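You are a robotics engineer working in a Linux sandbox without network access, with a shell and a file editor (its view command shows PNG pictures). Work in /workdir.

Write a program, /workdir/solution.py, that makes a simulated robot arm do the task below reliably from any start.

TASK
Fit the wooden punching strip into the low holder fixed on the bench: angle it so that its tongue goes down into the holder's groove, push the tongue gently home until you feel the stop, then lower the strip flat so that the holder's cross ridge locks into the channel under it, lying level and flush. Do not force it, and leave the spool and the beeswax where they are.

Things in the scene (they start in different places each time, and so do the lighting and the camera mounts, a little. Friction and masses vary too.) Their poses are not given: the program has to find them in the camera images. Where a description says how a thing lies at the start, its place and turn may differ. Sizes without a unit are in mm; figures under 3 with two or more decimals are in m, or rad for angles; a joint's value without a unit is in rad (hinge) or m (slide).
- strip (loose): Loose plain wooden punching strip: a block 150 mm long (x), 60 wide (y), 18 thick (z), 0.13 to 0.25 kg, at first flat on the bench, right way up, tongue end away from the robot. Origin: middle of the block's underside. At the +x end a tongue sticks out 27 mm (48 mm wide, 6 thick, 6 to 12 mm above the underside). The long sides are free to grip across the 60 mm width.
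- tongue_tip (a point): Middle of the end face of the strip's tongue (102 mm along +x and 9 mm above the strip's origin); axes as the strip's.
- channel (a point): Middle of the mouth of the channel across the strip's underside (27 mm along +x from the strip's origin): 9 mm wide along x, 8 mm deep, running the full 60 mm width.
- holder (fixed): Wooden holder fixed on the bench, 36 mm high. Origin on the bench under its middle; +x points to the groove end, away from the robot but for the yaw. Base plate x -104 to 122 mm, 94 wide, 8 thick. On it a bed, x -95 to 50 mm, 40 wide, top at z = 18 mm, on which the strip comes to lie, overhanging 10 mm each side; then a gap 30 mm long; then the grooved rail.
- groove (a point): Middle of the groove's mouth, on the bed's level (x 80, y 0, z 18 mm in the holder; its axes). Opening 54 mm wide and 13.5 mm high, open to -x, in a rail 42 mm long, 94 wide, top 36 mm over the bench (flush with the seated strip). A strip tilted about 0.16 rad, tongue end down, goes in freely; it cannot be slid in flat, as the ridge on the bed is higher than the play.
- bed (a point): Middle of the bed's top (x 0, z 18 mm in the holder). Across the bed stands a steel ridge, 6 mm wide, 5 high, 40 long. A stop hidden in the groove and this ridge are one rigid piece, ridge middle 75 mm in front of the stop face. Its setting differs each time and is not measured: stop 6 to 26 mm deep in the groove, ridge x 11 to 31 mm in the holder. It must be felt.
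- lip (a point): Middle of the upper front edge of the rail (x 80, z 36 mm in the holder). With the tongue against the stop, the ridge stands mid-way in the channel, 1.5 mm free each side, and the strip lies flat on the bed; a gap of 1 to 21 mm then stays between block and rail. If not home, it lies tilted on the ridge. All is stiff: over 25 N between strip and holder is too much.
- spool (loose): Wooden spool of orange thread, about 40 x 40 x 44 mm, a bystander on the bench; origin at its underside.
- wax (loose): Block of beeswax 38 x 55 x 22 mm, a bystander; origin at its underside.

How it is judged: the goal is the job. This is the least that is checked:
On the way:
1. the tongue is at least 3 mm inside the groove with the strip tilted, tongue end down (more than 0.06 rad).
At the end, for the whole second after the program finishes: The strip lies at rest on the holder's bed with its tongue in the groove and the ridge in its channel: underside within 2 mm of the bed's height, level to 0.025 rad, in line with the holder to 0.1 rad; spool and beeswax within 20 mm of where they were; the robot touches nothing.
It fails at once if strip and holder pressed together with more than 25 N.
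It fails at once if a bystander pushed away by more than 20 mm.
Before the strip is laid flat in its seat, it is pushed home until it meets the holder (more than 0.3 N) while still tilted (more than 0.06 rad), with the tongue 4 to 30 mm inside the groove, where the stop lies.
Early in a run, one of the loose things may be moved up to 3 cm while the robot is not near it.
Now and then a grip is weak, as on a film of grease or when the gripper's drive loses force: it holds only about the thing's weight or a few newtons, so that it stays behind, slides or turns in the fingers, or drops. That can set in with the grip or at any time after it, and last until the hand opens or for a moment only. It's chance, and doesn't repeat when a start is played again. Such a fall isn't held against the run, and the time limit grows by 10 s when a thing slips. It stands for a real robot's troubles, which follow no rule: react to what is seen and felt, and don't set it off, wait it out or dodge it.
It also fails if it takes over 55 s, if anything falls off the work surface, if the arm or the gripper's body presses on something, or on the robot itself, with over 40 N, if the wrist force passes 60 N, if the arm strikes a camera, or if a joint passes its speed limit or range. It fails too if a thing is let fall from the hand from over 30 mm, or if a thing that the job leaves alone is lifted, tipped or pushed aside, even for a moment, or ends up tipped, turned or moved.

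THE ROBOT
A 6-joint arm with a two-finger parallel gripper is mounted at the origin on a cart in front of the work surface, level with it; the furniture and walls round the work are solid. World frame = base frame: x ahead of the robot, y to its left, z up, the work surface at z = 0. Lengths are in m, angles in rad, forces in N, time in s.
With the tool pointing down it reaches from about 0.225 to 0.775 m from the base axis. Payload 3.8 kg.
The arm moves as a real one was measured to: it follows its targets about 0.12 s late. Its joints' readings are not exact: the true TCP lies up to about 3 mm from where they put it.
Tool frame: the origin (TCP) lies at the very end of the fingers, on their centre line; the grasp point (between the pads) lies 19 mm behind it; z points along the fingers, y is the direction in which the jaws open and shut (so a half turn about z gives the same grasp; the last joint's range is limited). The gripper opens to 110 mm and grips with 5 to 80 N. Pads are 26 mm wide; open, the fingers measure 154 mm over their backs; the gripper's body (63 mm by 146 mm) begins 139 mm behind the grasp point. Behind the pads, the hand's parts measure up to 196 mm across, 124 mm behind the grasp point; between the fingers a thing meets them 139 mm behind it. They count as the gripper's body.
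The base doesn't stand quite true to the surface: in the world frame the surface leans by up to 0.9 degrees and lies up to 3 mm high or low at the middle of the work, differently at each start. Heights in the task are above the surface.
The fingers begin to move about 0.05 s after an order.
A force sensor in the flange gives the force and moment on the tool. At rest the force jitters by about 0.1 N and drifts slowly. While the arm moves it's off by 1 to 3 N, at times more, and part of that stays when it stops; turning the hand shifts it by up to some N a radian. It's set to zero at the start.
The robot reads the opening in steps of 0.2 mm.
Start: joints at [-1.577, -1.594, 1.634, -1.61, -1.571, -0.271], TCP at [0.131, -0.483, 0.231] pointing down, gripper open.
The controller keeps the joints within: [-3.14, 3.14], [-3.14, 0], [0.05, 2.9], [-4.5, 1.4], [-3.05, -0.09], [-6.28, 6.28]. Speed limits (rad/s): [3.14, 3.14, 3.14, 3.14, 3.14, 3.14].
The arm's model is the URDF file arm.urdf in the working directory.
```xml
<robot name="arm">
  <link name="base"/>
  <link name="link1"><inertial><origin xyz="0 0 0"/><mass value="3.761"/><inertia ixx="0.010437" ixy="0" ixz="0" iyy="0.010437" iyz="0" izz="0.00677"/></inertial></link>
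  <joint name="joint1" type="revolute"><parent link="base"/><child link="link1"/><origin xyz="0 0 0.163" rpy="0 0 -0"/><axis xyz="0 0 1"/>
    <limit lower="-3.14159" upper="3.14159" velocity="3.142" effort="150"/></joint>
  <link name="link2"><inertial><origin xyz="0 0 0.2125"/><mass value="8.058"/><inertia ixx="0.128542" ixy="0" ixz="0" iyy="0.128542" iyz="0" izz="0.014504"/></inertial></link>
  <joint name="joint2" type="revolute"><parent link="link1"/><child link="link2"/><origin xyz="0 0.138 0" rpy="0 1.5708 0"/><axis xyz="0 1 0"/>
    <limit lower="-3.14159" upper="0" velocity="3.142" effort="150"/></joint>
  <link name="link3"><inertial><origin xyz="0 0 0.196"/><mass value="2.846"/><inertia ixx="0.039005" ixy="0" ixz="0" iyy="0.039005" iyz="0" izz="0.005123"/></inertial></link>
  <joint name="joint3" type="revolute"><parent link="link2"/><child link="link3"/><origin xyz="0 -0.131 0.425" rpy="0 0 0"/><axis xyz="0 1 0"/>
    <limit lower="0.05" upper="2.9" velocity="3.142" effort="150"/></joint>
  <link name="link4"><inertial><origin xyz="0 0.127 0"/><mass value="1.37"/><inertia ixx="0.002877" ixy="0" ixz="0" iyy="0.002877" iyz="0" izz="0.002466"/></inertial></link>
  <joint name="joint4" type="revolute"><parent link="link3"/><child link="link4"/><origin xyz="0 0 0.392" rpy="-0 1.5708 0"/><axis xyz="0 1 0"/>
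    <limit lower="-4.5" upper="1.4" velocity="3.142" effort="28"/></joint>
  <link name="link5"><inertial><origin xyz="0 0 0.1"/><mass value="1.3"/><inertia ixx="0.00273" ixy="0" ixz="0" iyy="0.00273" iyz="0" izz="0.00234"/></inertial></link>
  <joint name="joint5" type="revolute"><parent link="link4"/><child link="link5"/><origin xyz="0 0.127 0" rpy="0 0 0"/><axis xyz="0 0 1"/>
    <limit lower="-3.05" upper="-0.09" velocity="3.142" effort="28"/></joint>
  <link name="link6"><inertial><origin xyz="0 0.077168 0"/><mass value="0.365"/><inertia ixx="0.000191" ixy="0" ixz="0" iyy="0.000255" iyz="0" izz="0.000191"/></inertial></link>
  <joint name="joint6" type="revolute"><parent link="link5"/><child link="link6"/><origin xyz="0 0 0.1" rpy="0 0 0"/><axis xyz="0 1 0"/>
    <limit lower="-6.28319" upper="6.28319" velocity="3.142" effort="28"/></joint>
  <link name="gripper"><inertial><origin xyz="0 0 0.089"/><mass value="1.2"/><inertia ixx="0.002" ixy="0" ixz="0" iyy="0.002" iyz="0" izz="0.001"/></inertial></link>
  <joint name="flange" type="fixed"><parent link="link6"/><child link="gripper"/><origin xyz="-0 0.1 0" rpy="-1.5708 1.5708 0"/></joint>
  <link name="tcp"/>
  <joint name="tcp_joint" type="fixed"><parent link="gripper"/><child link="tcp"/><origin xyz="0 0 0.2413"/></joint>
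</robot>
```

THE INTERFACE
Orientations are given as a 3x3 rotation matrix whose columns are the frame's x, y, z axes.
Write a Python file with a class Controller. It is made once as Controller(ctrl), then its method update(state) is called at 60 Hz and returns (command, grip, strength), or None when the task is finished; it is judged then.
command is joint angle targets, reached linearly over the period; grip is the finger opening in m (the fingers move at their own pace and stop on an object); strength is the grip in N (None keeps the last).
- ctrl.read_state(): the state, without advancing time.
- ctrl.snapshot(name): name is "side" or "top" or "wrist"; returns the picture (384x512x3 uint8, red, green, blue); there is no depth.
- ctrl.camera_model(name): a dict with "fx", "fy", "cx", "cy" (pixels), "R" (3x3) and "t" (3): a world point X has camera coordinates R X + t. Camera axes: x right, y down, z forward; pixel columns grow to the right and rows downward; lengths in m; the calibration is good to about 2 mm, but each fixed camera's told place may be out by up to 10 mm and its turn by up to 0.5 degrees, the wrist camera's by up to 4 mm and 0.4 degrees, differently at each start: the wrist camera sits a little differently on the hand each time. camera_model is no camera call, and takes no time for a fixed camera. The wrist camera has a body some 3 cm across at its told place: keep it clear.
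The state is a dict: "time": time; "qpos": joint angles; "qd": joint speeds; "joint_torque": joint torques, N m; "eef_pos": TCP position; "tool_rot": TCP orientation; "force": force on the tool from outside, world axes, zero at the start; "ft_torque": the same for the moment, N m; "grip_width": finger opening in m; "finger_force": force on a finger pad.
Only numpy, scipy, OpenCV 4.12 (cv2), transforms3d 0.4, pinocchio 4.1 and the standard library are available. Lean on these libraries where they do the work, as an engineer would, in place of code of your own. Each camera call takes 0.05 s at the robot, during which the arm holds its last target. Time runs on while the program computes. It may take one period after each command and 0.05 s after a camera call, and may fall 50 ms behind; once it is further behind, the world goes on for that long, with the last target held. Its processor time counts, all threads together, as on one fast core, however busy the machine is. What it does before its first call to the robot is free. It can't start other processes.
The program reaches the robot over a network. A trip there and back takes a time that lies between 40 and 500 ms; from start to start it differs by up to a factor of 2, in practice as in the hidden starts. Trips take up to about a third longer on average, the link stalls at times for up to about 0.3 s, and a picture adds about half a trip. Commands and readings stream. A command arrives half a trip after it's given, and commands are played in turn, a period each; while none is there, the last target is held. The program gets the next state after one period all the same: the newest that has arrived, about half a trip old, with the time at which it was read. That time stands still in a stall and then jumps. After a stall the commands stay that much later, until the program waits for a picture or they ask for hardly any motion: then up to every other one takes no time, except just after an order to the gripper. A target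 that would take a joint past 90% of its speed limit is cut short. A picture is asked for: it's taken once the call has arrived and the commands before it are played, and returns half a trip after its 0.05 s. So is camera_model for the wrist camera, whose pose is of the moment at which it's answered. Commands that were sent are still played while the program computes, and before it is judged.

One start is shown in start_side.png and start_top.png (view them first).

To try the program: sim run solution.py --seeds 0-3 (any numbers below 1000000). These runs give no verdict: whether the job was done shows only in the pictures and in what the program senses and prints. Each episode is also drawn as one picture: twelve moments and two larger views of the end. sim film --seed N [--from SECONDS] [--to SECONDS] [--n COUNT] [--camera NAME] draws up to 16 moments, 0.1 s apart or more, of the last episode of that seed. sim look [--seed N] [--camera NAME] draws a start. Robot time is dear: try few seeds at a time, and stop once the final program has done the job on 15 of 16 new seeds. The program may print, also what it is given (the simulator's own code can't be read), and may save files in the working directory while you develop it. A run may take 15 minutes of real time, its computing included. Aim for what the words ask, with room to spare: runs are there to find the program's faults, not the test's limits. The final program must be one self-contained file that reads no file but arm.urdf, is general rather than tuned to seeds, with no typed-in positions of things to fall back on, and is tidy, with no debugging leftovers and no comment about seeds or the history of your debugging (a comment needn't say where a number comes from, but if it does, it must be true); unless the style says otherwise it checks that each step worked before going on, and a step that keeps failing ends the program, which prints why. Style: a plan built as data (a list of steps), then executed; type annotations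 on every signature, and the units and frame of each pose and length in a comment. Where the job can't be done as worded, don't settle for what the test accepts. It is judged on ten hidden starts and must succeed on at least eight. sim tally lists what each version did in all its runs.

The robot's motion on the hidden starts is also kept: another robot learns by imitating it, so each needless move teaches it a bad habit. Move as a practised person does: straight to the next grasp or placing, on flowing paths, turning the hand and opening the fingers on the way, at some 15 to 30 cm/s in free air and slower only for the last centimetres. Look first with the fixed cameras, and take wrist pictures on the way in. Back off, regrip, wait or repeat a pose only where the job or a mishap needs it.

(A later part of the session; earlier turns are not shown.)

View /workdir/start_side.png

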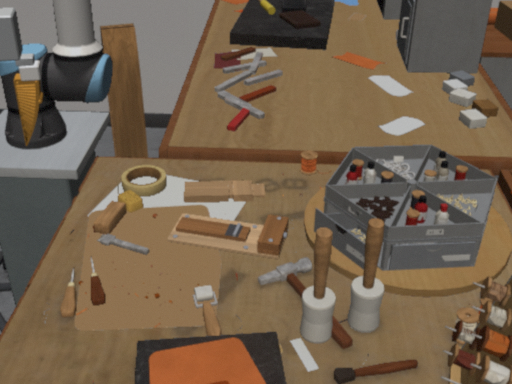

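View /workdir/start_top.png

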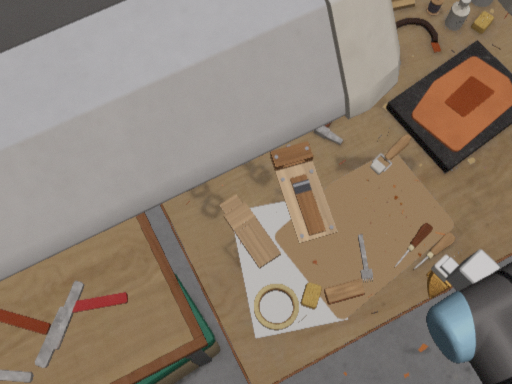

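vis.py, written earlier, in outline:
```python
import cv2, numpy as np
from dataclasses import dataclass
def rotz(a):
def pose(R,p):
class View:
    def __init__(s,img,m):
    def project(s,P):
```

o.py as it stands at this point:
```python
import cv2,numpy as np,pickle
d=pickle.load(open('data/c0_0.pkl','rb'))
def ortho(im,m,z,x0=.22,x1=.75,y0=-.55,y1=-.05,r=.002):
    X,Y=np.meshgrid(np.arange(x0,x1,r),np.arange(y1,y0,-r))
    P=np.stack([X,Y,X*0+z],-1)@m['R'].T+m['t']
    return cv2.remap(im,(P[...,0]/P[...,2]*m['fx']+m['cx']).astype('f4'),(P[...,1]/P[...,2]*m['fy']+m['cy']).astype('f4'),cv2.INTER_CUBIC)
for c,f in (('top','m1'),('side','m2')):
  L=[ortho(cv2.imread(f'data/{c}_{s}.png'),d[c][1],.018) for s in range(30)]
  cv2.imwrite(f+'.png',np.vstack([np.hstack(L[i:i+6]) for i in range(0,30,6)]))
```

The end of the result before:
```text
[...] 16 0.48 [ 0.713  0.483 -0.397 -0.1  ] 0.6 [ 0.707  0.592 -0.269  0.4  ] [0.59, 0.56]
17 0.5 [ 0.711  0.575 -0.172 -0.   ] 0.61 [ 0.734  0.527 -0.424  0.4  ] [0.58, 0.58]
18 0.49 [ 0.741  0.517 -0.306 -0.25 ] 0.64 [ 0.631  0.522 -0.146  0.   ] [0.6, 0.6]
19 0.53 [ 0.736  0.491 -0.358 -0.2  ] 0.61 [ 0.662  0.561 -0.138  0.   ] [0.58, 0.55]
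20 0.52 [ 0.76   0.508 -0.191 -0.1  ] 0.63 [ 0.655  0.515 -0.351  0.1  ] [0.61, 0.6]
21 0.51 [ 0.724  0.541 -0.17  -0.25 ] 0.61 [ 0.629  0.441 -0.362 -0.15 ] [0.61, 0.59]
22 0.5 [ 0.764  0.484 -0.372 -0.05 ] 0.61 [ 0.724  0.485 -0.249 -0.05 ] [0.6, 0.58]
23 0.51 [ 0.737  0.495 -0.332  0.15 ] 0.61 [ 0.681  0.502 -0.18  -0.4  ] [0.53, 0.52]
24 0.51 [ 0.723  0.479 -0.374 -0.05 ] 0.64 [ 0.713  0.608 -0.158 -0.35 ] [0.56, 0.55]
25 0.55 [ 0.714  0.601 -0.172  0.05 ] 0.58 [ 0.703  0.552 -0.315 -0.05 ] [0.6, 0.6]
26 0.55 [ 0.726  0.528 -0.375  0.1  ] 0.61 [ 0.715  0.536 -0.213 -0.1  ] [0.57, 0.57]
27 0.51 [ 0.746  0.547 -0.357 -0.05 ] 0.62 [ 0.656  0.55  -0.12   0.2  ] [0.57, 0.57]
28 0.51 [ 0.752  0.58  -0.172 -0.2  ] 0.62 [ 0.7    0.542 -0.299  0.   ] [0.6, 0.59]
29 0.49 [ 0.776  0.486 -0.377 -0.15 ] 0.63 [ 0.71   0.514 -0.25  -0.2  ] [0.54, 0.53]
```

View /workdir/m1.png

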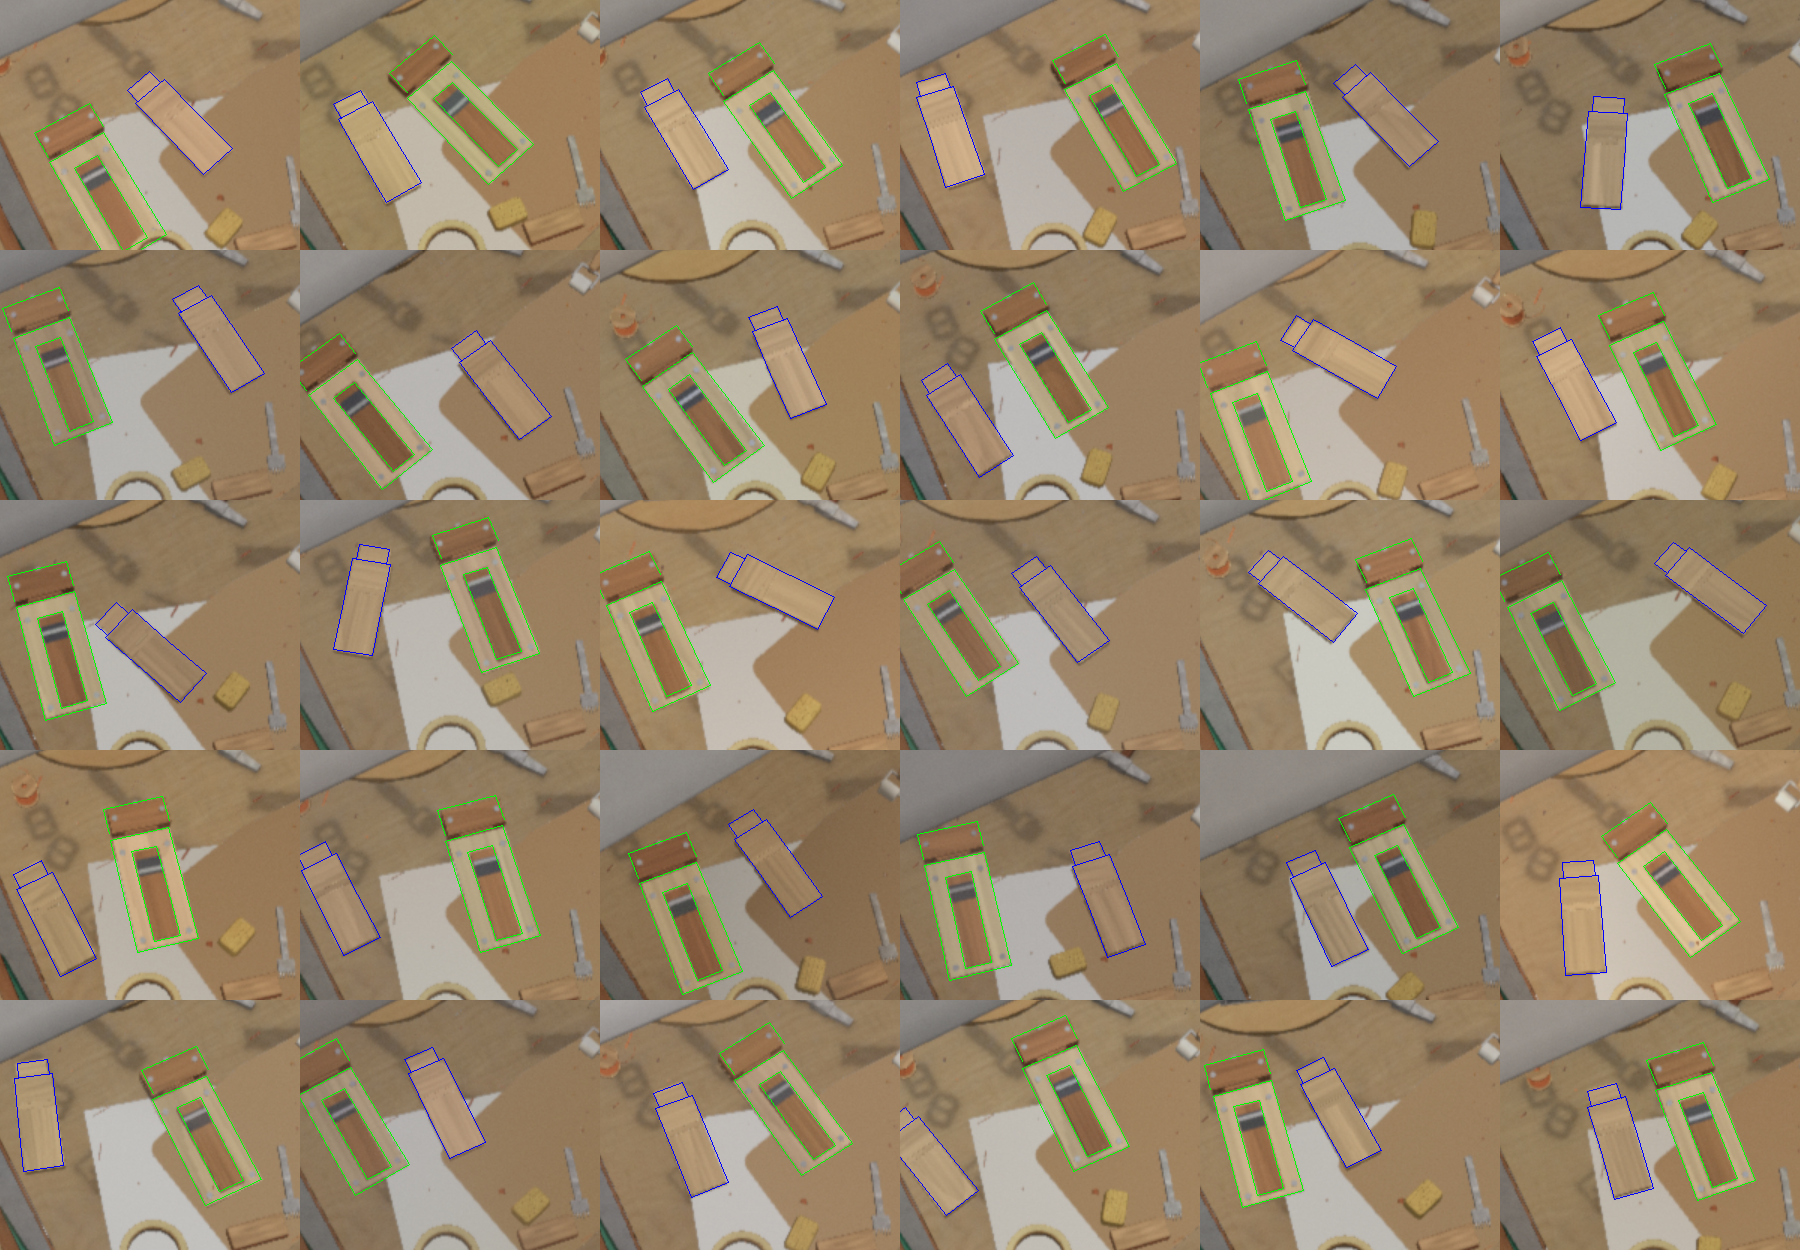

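```bash
cd /workdir; cat > base.py <<'E'
import pinocchio as pin, pickle, glob
from scipy.spatial.transform import Rotation as Rot
DT=1/60
def roty(a): return Rot.from_rotvec([0,a,0]).as_matrix()
FLIP=np.diag([-1.,1,-1])
class Base:
    def __init__(s,ctrl):
        s.m=pin.buildModelFromUrdf('arm.urdf'); s.d=s.m.createData(); s.f=s.m.getFrameId('tcp')
        s.c=ctrl; s.st=ctrl.read_state(); s.q=np.array(s.st['qpos']); s.T=s.fk(s.q); s.grip=.11; s.str=30
        s.log=[]; s.pics=[]; s.tag=''; s.g=s.run()
    def fk(s,q):
        pin.framesForwardKinematics(s.m,s.d,q); return s.d.oMf[s.f].homogeneous.copy()
    def go(s,T):
        for _ in range(3):
            e=pin.log6(pin.SE3(np.linalg.inv(s.fk(s.q))@T)).vector
            s.q=s.q+np.linalg.solve(pin.computeFrameJacobian(s.m,s.d,s.q,s.f),e)
        s.T=T
    def move(s,T,dur,via=()):
        A=s.T; P=[A[:3,3],*via,T[:3,3]]; r=Rot.from_matrix(A[:3,:3].T@T[:3,:3]).as_rotvec(); n=int(dur/DT)
        for i in range(1,n+1):
            u=i/n; u=u**3*(10-15*u+6*u*u); Q=np.array(P)
            while len(Q)>1: Q=Q[:-1]*(1-u)+Q[1:]*u
            s.go(pose(A[:3,:3]@Rot.from_rotvec(r*u).as_matrix(),Q[0])); yield
    def wait(s,t):
        for _ in range(int(t/DT)): yield
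    def snap(s,n,tag):
        im=s.c.snapshot(n); m=s.c.camera_model(n); s.pics.append((tag,n,im,m,s.c.read_state())); return View(im,m)
    def update(s,st):
        s.st=st; s.log.append((s.tag,st,s.T,s.grip))
        try: next(s.g)
        except StopIteration:
            k=len(glob.glob('data/r_*')); pickle.dump((s.log,s.pics),open('data/r_%d.pkl'%k,'wb')); print('saved',k); return None
        return s.q,s.grip,s.str
E
cat > exp1.py <<'E'
class Controller(Base):
    def run(s):
        v=s.snap('top','top'); s.snap('side','side'); s.snap('wrist','start')
        h=search(v,HOLDER,np.array([.5,-.25]),.3,np.arange(-.5,.51,.05),.0025,.012)[0]
        st=search(v,STRIP,np.array(h[1:3]),.27,np.arange(-.8,.81,.05),.0025,.018)
        def far(c):
            p=rotz(h[3])[:2,:2].T@(np.array(c[1:3])-h[1:3]); return abs(p[1])>.065 or abs(p[0])>.17
        c=[c for c in st if far(c)][0]; print(h,c)
        s.tag='hover'
        yield from s.move(pose(rotz(c[3])@FLIP,[c[1],c[2],.08]),2.2); yield from s.wait(.3)
        v=s.snap('wrist','hover')
        c=search(v,STRIP,np.array(c[1:3]),.04,c[3]+np.arange(-.1,.101,.01),.001,.018)[0]
        h2=search(v,HOLDER,np.array(h[1:3]),.04,h[3]+np.arange(-.1,.101,.01),.001,.012)[0]; print(h2,c)
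        s.grip=.085; s.tag='down'
        yield from s.move(pose(rotz(c[3])@FLIP,[c[1],c[2],.007]),1); yield from s.wait(.3)
        s.snap('wrist','open'); s.tag='close'
        s.grip=.04; yield from s.wait(1); s.snap('wrist','closed'); s.tag='carry'
        G=np.linalg.inv(pose(rotz(c[3]),[c[1],c[2],0]))@s.T
        H=pose(rotz(h2[3]),[h2[1],h2[2],0])
        T=H@pose(roty(.16),[.066,0,.042])@pose(np.eye(3),[-.102,0,-.009])@G
        yield from s.move(T,1.8,[s.T[:3,3]+[0,0,.09],T[:3,3]+[0,0,.04]]); yield from s.wait(.4)
        s.snap('wrist','pre'); s.snap('side','pre_side'); s.snap('top','pre_top')
        s.pics.append(('est',c,h2,G,None))
E
cat vis.py base.py exp1.py > run1.py; sim run run1.py --seeds 1-3
```

```text
seed 1: ran (10.77 s, 0.31 s of it while the program computed)
  peaks (forces smoothed over 0.04 s; joint_speed as a share of its limit): {'wrist_N': 2.54, 'joint_speed': 0.28}
  printed:
    (0.7665857672691345, np.float64(0.4869882224553553), np.float64(-0.3368155725957543), np.float64(0.19999999999999984)) (0.7186076641082764, np.float64(0.5013509851830357), np.float64(-0.1998622555609765), np.float64(-0.04999999999999938))
    (0.5985094308853149, np.float64(0.49958418204871263), np.float64(-0.3473199432062435), np.float64(0.21999999999999978)) (0.7370514869689941, np.float64(0.5131656125868086), np.float64(-0.20621950176590037), np.float64(-0.029999999999999444))
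    saved 2
seed 2: ran (11.45 s, 0.38 s of it while the program computed)
  peaks (forces smoothed over 0.04 s; joint_speed as a share of its limit): {'wrist_N': 2.58, 'joint_speed': 0.28}
  printed:
    (0.7401553392410278, np.float64(0.4875957479459272), np.float64(-0.35174666840235624), np.float64(0.09999999999999987)) (0.7251831889152527, np.float64(0.5400957479459271), np.float64(-0.2167466684023562), np.float64(6.661338147750939e-16))
    (0.4958766996860504, np.float64(0.4448170368779664), np.float64(-0.3420522432330163), np.float64(0.19999999999999976)) (0.7688390016555786, np.float64(0.5456384369848608), np.float64(-0.20745804104317744), np.float64(0.05000000000000057))
    saved 1
seed 3: ran (11.68 s, 0.42 s of it while the program computed)
  peaks (forces smoothed over 0.04 s; joint_speed as a share of its limit): {'wrist_N': 4.0, 'joint_speed': 0.31}
  printed:
    (0.7458063960075378, np.float64(0.46749999999999997), np.float64(-0.41500000000000004), np.float64(-1.1102230246251565e-16)) (0.7483759522438049, np.float64(0.5613402747685381), np.float64(-0.17887185082806148), np.float64(-0.14999999999999947))
    (0.5442646741867065, np.float64(0.4801941954367119), np.float64(-0.40461455815987774), np.float64(0.029999999999999832)) (0.7607890367507935, np.float64(0.5838227422584373), np.float64(-0.1769907193691715), np.float64(-0.1399999999999995))
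    saved 0
seed 1 drawn, picture: /workdir/pics/film_4_1.png
seed 2 drawn, picture: /workdir/pics/film_4_2.png
seed 3 drawn, picture: /workdir/pics/film_4_3.png
3 run
```

```bash
cd /workdir; cat > o.py <<'E'
import cv2,numpy as np,pickle
np.set_printoptions(precision=4,suppress=True,linewidth=150)
from vis import *
R=[]
for k in range(3):
    log,p=pickle.load(open(f'data/r_{k}.pkl','rb'))
    D={x[0]:x for x in p}
    R.append(np.hstack([D[t][2] for t in('hover','closed','pre')]))
    for t in ('start','hover','closed','pre'):
        v=View(D[t][2],D[t][3]); st=D[t][4]
        print(k,t,st['time'],st['tool_rot'].T@(v.eye-st['eef_pos']),(v.R@st['tool_rot'])[2],v.K[0,0],v.K[:2,2],st['force'],st['grip_width'],st['finger_force'])
cv2.imwrite('m1.png',np.vstack(R)[...,::-1])
cv2.imwrite('m2.png',cv2.resize(D['pre'][2][...,::-1],None,fx=3,fy=3,interpolation=cv2.INTER_NEAREST))
for i,(tag,st,T,g) in enumerate(log):
    if i%8==0: print(tag,round(st['time'],2),(st['eef_pos']-T[:3,3])*1e3,st['force'],st['ft_torque'],st['grip_width'],round(st['finger_force'],1))
E
python3 o.py
```

View /workdir/m1.png

View /workdir/m2.png

```text
0 start 0.825 [-0.0839 -0.0219 -0.2206] [0.2514 0.0009 0.9679] 333.7058749973844 [254.2029 187.6707] [-0.0947 -0.016  -0.0227] 0.11044000000000001 0.0
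0 hover 4.025 [-0.0839 -0.0219 -0.2206] [0.2514 0.0009 0.9679] 333.7058749973844 [254.2029 187.6707] [-2.3107 -0.128  -0.2717] 0.11 0.0
0 closed 7.225 [-0.0839 -0.0219 -0.2206] [0.2513 0.0009 0.9679] 333.7058749973844 [254.2029 187.6707] [-1.8382  0.5409  0.0209] 0.057640000000000004 29.993847012519836
0 pre 9.8167 [-0.0839 -0.0219 -0.2206] [0.2514 0.001  0.9679] 333.7058749973844 [254.2029 187.6707] [-2.0513  0.0928 -2.0224] 0.057640000000000004 29.995383471250534
1 start 0.775 [-0.0839 -0.0219 -0.2206] [0.2514 0.0009 0.9679] 333.7058749973844 [254.2029 187.6707] [-0.0517 -0.0576  0.1395] 0.11044000000000001 0.0
1 hover 3.8667 [-0.0839 -0.0219 -0.2206] [0.2514 0.001  0.9679] 333.7058749973844 [254.2029 187.6707] [-0.2216  1.8978  0.3388] 0.11 0.0
1 closed 7.0583 [-0.0839 -0.0219 -0.2206] [0.2514 0.001  0.9679] 333.7058749973844 [254.2029 187.6707] [-0.4863  2.4498  0.5044] 0.057640000000000004 29.998984560370445
1 pre 9.6167 [-0.0839 -0.0219 -0.2207] [0.2513 0.0009 0.9679] 333.7058749973844 [254.2029 187.6707] [-0.4695  2.7808 -2.104 ] 0.057640000000000004 29.992717802524567
2 start 0.6167 [-0.0839 -0.022  -0.2206] [0.2514 0.001  0.9679] 333.7058749973844 [254.2029 187.6707] [ 0.0068 -0.0797  0.0556] 0.11044000000000001 0.0
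2 hover 3.6 [-0.0839 -0.0219 -0.2206] [0.2513 0.0009 0.9679] 333.7058749973844 [254.2029 187.6707] [ 1.9564  6.6719 -0.163 ] 0.11 0.0
2 closed 6.575 [-0.0839 -0.022  -0.2206] [0.2513 0.001  0.9679] 333.7058749973844 [254.2029 187.6707] [1.8953 7.0533 0.8394] 0.057640000000000004 29.997186809778214
2 pre 9.0583 [-0.0839 -0.0219 -0.2206] [0.2514 0.0009 0.9679] 333.7058749973844 [254.2029 187.6707] [ 1.6266  8.266  -2.5084] 0.057640000000000004 29.996297769248486
 0.0 [-0.0009 -0.0012  0.0021] [0. 0. 0.] [0.0112 0.0075 0.0042] 0.11044000000000001 0.0
hover 0.95 [-0.7765 -0.6031  0.3346] [ 0.0693 -0.1286 -0.0717] [-0.001   0.002   0.0049] 0.11044000000000001 0.0
hover 1.08 [-5.1761 -3.9612  2.1094] [-0.3895 -0.071   0.2264] [-0.0357  0.0305 -0.0036] 0.11 0.0
hover 1.22 [-13.899  -10.6219   5.6579] [-0.5675 -0.2111  0.3131] [-0.0507  0.0856 -0.0102] 0.11 0.0
hover 1.35 [-25.0244 -19.1457  10.1455] [-0.658  -0.6055  0.7882] [-0.0696  0.1112 -0.0084] 0.11 0.0
hover 1.48 [-36.6893 -28.1727  14.9705] [0.3099 0.3292 0.9888] [-0.0909  0.1041  0.0024] 0.11 0.0
hover 1.62 [-47.4362 -36.5559  19.3846] [-1.4713  2.3934 -1.3919] [-0.0768  0.1106 -0.0102] 0.11 0.0
hover 1.75 [-56.0589 -43.4096  23.0157] [-0.3311  1.3484 -0.6549] [-0.066   0.0806 -0.0179] 0.11 0.0
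hover 1.88 [-61.6495 -47.8894  25.3286] [-0.154   2.9494  2.5461] [-0.0382  0.058  -0.0314] 0.11 0.0
hover 2.02 [-63.7845 -49.7768  26.2861] [ 0.9458  2.1668 -0.7023] [-0.022   0.0097 -0.0466] 0.11 0.0
hover 2.15 [-62.295  -48.7199  25.6927] [ 2.6008  5.7968 -0.7151] [ 0.0288 -0.0169 -0.0517] 0.11 0.0
hover 2.28 [-57.2568 -44.8224  23.699 ] [4.5355 4.7329 1.9494] [ 0.0529 -0.0617 -0.074 ] 0.11 0.0
hover 2.42 [-49.1801 -38.4102  20.2948] [2.7933 3.2751 1.1302] [ 0.0829 -0.0799 -0.0822] 0.11 0.0
hover 2.55 [-38.7836 -30.212   15.9883] [ 2.6158  6.4336 -1.4027] [ 0.1198 -0.1213 -0.0908] 0.11 0.0
hover 2.68 [-27.1555 -21.0166  11.1584] [2.8501 5.1208 0.9105] [ 0.1064 -0.1276 -0.0925] 0.11 0.0
hover 2.82 [-15.8551 -12.1816   6.4282] [1.9224 6.1095 1.2107] [ 0.1308 -0.1347 -0.0926] 0.11 0.0
hover 2.95 [-6.6052 -4.9419  2.5822] [ 1.3353  6.4756 -0.0334] [ 0.1317 -0.0949 -0.1166] 0.11 0.0
hover 3.08 [-1.4887 -1.045   0.5601] [ 2.2366  6.6387 -0.4654] [ 0.0985 -0.0622 -0.1128] 0.11 0.0
hover 3.22 [-0.2049 -0.0895  0.0158] [2.2392 6.7679 0.0241] [ 0.0612 -0.0127 -0.1198] 0.11 0.0
down 3.74 [0.0184 0.0283 0.0345] [1.9409 6.7256 0.1477] [ 0.0486 -0.0029 -0.1116] 0.11 0.0
down 3.88 [-0.3707  0.23    2.6159] [1.9891 6.9876 0.0617] [ 0.059   0.0022 -0.107 ] 0.10692 0.0
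down 4.01 [-1.6664  0.8768 10.9714] [1.5118 7.1535 0.0165] [ 0.056  -0.0105 -0.1181] 0.08668000000000001 0.0
down 4.14 [-3.2255  1.6878 20.7704] [2.3569 7.2409 1.19  ] [ 0.0626  0.0035 -0.1153] 0.08514000000000001 0.0
down 4.28 [-4.1182  2.188  26.5345] [2.8348 6.919  0.5618] [ 0.0515  0.0139 -0.1134] 0.08492000000000001 0.0
down 4.41 [-3.9494  2.1259 25.2812] [1.5393 6.942  1.6704] [ 0.0502 -0.0134 -0.1255] 0.08492000000000001 0.0
down 4.54 [-2.8378  1.5048 17.5986] [2.8468 6.7689 0.6203] [ 0.0445 -0.0199 -0.1224] 0.08492000000000001 0.0
down 4.67 [-1.2392  0.6419  7.5104] [ 2.446   5.7692 -0.7671] [ 0.029  -0.0365 -0.1319] 0.08492000000000001 0.0
down 4.81 [-0.3667  0.2145  1.3932] [ 2.1467  6.897  -0.0042] [ 0.0474 -0.0155 -0.122 ] 0.08492000000000001 0.0
down 4.94 [-0.0953  0.0352  0.1031] [2.4291 6.8701 0.3768] [ 0.0655 -0.0116 -0.1204] 0.08492000000000001 0.0
close 5.36 [ 0.0353 -0.0204  0.0295] [2.0629 6.8848 0.4303] [ 0.0531 -0.0048 -0.1237] 0.08492000000000001 0.0
close 5.49 [-0.0139 -0.0107  0.0175] [2.2995 6.6756 0.2295] [ 0.0576 -0.0157 -0.1126] 0.07348 0.0
close 5.62 [-0.0393  0.0452 -0.0436] [2.2735 7.0033 0.6095] [ 0.1546 -0.0133 -0.1244] 0.057640000000000004 30.0
close 5.76 [0.0141 0.0412 0.011 ] [2.1039 7.0924 0.501 ] [ 0.1679 -0.0087 -0.1397] 0.057640000000000004 30.0
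close 5.89 [0.0303 0.0527 0.0018] [2.0521 7.0127 0.4787] [ 0.1626 -0.0201 -0.1321] 0.057640000000000004 30.0
close 6.03 [0.06   0.0001 0.0592] [2.0769 6.9026 0.3125] [ 0.1728 -0.0112 -0.1227] 0.057640000000000004 30.0
close 6.16 [0.0213 0.0281 0.0122] [2.435  6.8678 0.5978] [ 0.1609 -0.0097 -0.1214] 0.057640000000000004 30.0
close 6.29 [0.0153 0.0122 0.0458] [2.219  7.1277 0.6053] [ 0.1563 -0.031  -0.1386] 0.057640000000000004 30.0
carry 6.71 [ 0.0105  0.059  -0.9758] [2.0828 7.0585 0.6895] [ 0.1597 -0.0037 -0.1264] 0.057640000000000004 30.0
carry 6.84 [-0.0529  0.3888 -6.5696] [ 1.8691  6.9697 -2.2648] [ 0.0421  0.0114 -0.1228] 0.057640000000000004 30.0
carry 6.97 [  0.4786   2.5104 -15.8154] [ 1.5122  7.2581 -2.2627] [ 0.0655  0.0043 -0.1354] 0.057640000000000004 30.0
carry 7.11 [  2.5319   8.9388 -24.0433] [ 1.5359  8.4974 -2.2617] [ 0.1034 -0.0325 -0.1232] 0.057640000000000004 30.0
carry 7.24 [  6.4196  20.6207 -27.0773] [ 1.9274  6.9142 -3.589 ] [ 0.1838 -0.0856 -0.1329] 0.057640000000000004 30.0
carry 7.38 [ 11.0771  34.4258 -23.3762] [ 1.2312  7.7135 -1.84  ] [ 0.2342 -0.159  -0.1238] 0.057640000000000004 30.0
carry 7.51 [ 14.3931  44.2557 -14.383 ] [ 2.0242  6.719  -0.8445] [ 0.2085 -0.2132 -0.1417] 0.057640000000000004 30.0
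carry 7.64 [14.7483 44.999  -3.6238] [ 0.7629  7.4531 -1.2356] [ 0.1103 -0.234  -0.1272] 0.057640000000000004 30.0
carry 7.78 [11.9665 36.3296  5.4453] [ 1.7942  6.4182 -0.5287] [ 0.0035 -0.2676 -0.1365] 0.057640000000000004 30.0
carry 7.91 [ 7.4689 22.8049 10.2457] [ 1.3595  6.7265 -1.1372] [-0.046 -0.321 -0.12 ] 0.057640000000000004 30.0
carry 8.04 [ 3.3935 10.6227 10.4614] [ 0.8464  7.6512 -3.1112] [-0.0362 -0.388  -0.1223] 0.057640000000000004 30.0
carry 8.18 [1.024  3.4193 7.4128] [ 1.8923  7.6992 -2.479 ] [ 0.0407 -0.4475 -0.1273] 0.057640000000000004 30.0
carry 8.31 [0.0983 0.8263 3.2131] [ 1.3629  8.4632 -2.3975] [ 0.1098 -0.5041 -0.1177] 0.057640000000000004 30.0
carry 8.44 [-0.0855  0.2113  0.5469] [ 1.6903  8.3395 -3.0261] [ 0.1338 -0.5344 -0.1443] 0.057640000000000004 30.0
carry 8.57 [-0.0867  0.1418 -0.1056] [ 1.8303  8.0962 -2.6805] [ 0.1263 -0.5225 -0.1402] 0.057640000000000004 30.0
carry 8.71 [-0.08    0.1365 -0.1929] [ 1.8219  8.0726 -2.5747] [ 0.1427 -0.507  -0.1534] 0.057640000000000004 30.0
```

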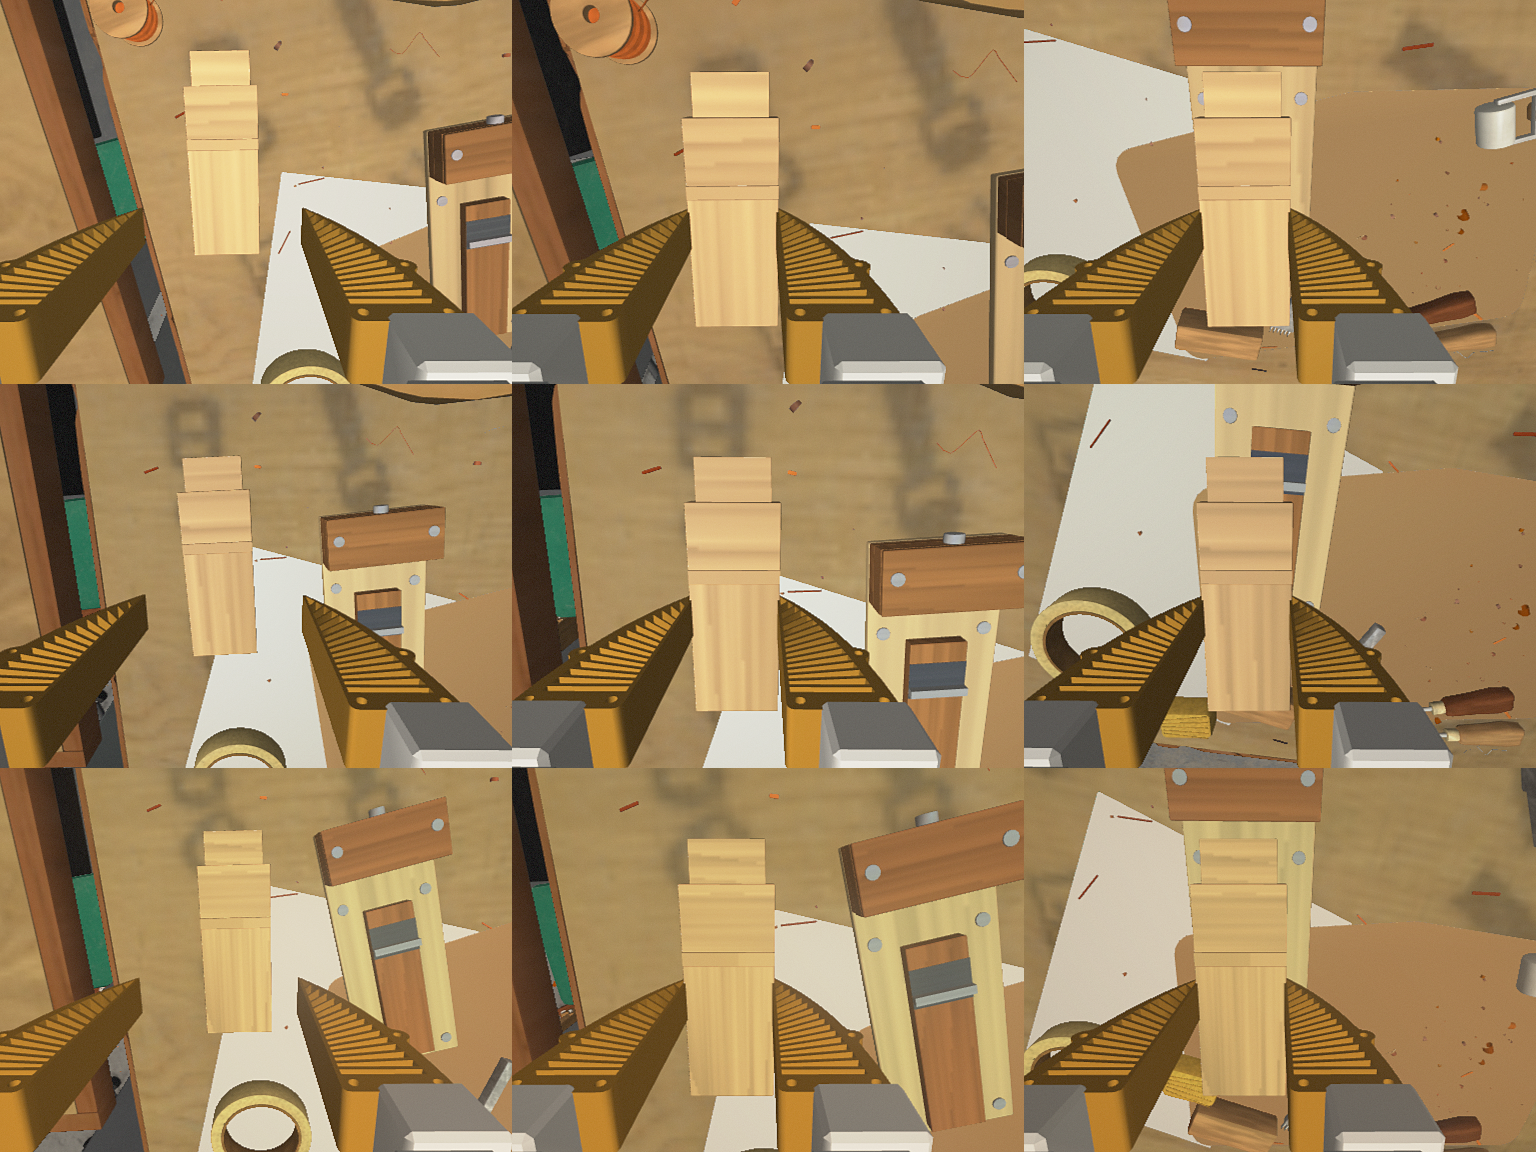

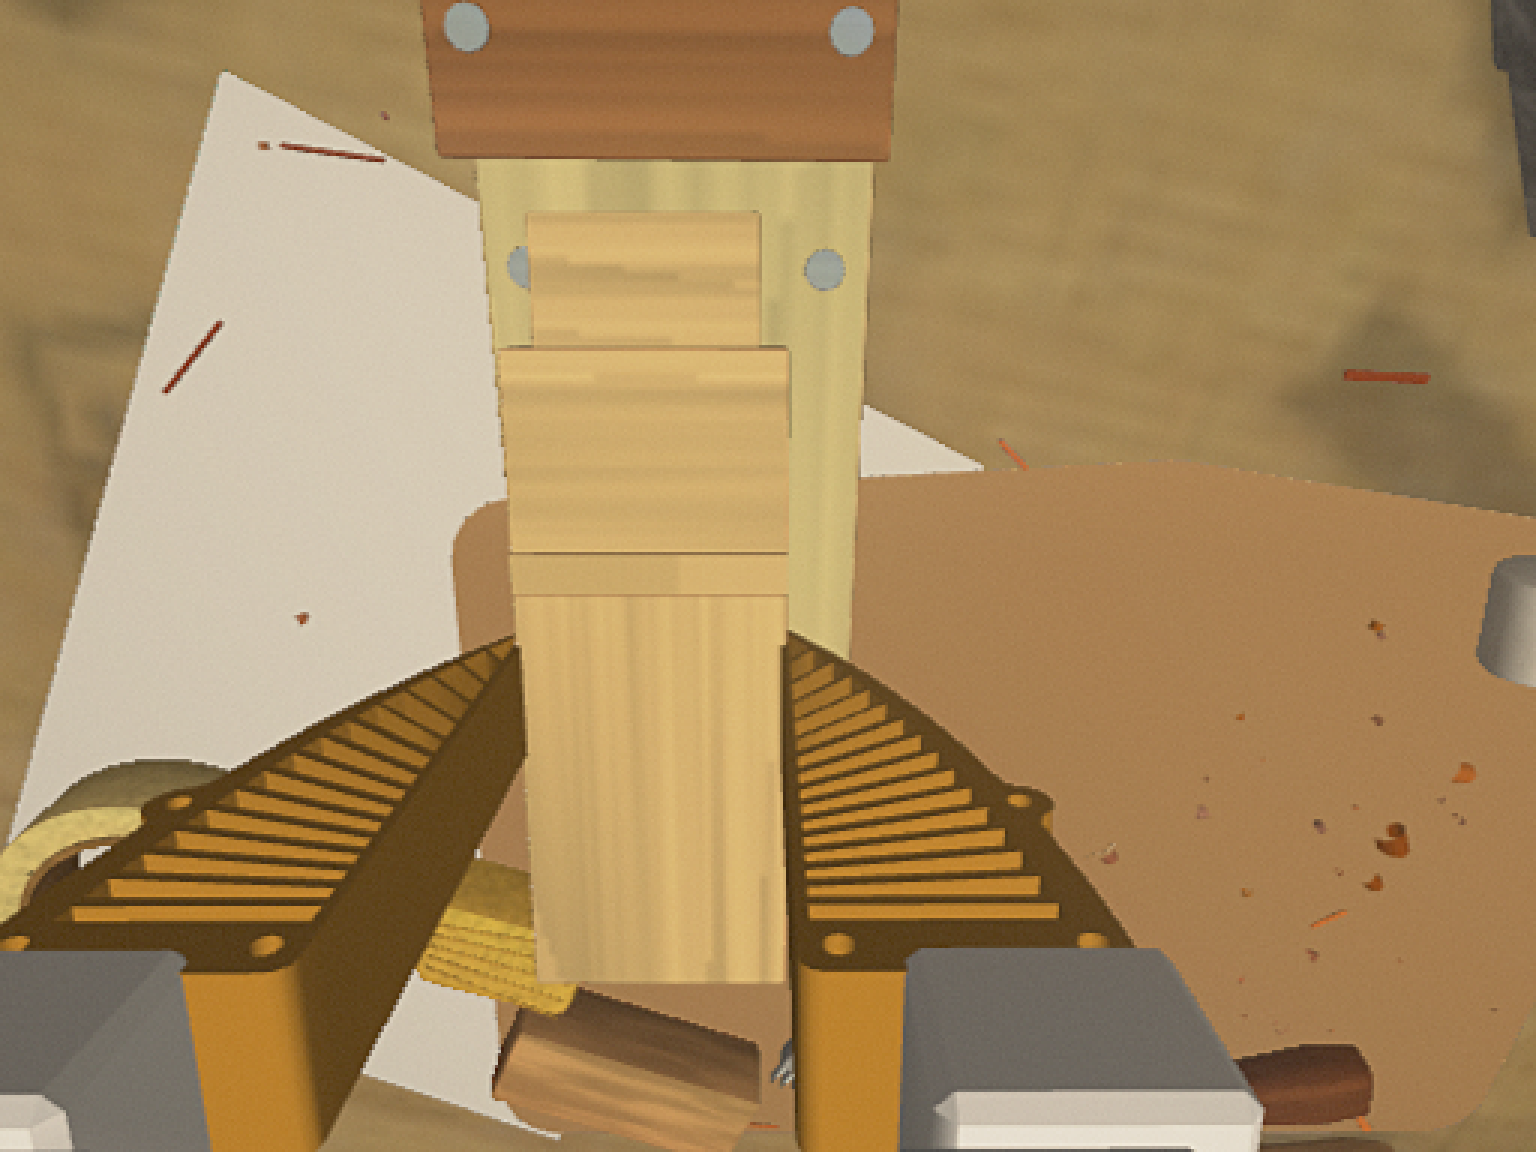

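```bash
cd /workdir; cat > o.py <<'E'
import cv2,numpy as np,pickle
from vis import *
R=[]
for k in range(3):
    log,p=pickle.load(open(f'data/r_{k}.pkl','rb'))
    D={x[0]:x for x in p}
    row=[]
    for t in ('hover','open'):
        v=View(D[t][2],D[t][3]); st=D[t][4]; w=st['grip_width']/2
        im=cv2.resize(v.img,None,fx=5,fy=5,interpolation=cv2.INTER_CUBIC)
        for sg in(-1,1):
            P=np.array([[-.013,sg*w,-.1],[-.013,sg*w,0],[.013,sg*w,0],[.013,sg*w,-.1]])@st['tool_rot'].T+st['eef_pos']
            uv=(v.project(P)+.5)*5-.5
            cv2.polylines(im,[uv.round().astype(int)],False,(0,0,255),1)
            c=uv[1].astype(int); row.append(im[c[1]-60:c[1]+340,c[0]-200:c[0]+200])
    R.append(np.hstack(row))
cv2.imwrite('m1.png',np.vstack(R)[...,::-1])
log,p=pickle.load(open(f'data/r_1.pkl','rb'));D={x[0]:x for x in p}
cv2.imwrite('m2.png',cv2.resize(D['closed'][2][50:330,160:512,::-1],None,fx=4,fy=4,interpolation=cv2.INTER_NEAREST))
im=D['closed'][2]; print(im[150,168:178],im[68:78,220], im[150:160,170:176,0])
E
python3 o.py
```

View /workdir/m1.png

View /workdir/m2.png

```text
[[158 134  93]
 [155 130  90]
 [150 126  88]
 [148 126  87]
 [142 122  86]
 [166 135  94]
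 [228 188 128]
 [233 201 141]
 [229 196 137]
 [229 195 135]] [[132 114  84]
 [134 117  82]
 [134 114  84]
 [134 117  84]
 [126 109  80]
 [214 171 121]
 [220 181 127]
 [219 182 129]
 [220 183 129]
 [220 183 128]] [[150 148 142 166 228 233]
 [156 150 146 172 233 234]
 [158 151 146 161 219 234]
 [156 154 146 157 220 236]
 [157 153 146 163 220 238]
 [157 155 146 163 223 241]
 [156 159 152 143 191 243]
 [160 156 154 152 202 243]
 [160 155 153 157 202 241]
 [158 159 154 139 165 241]]
```

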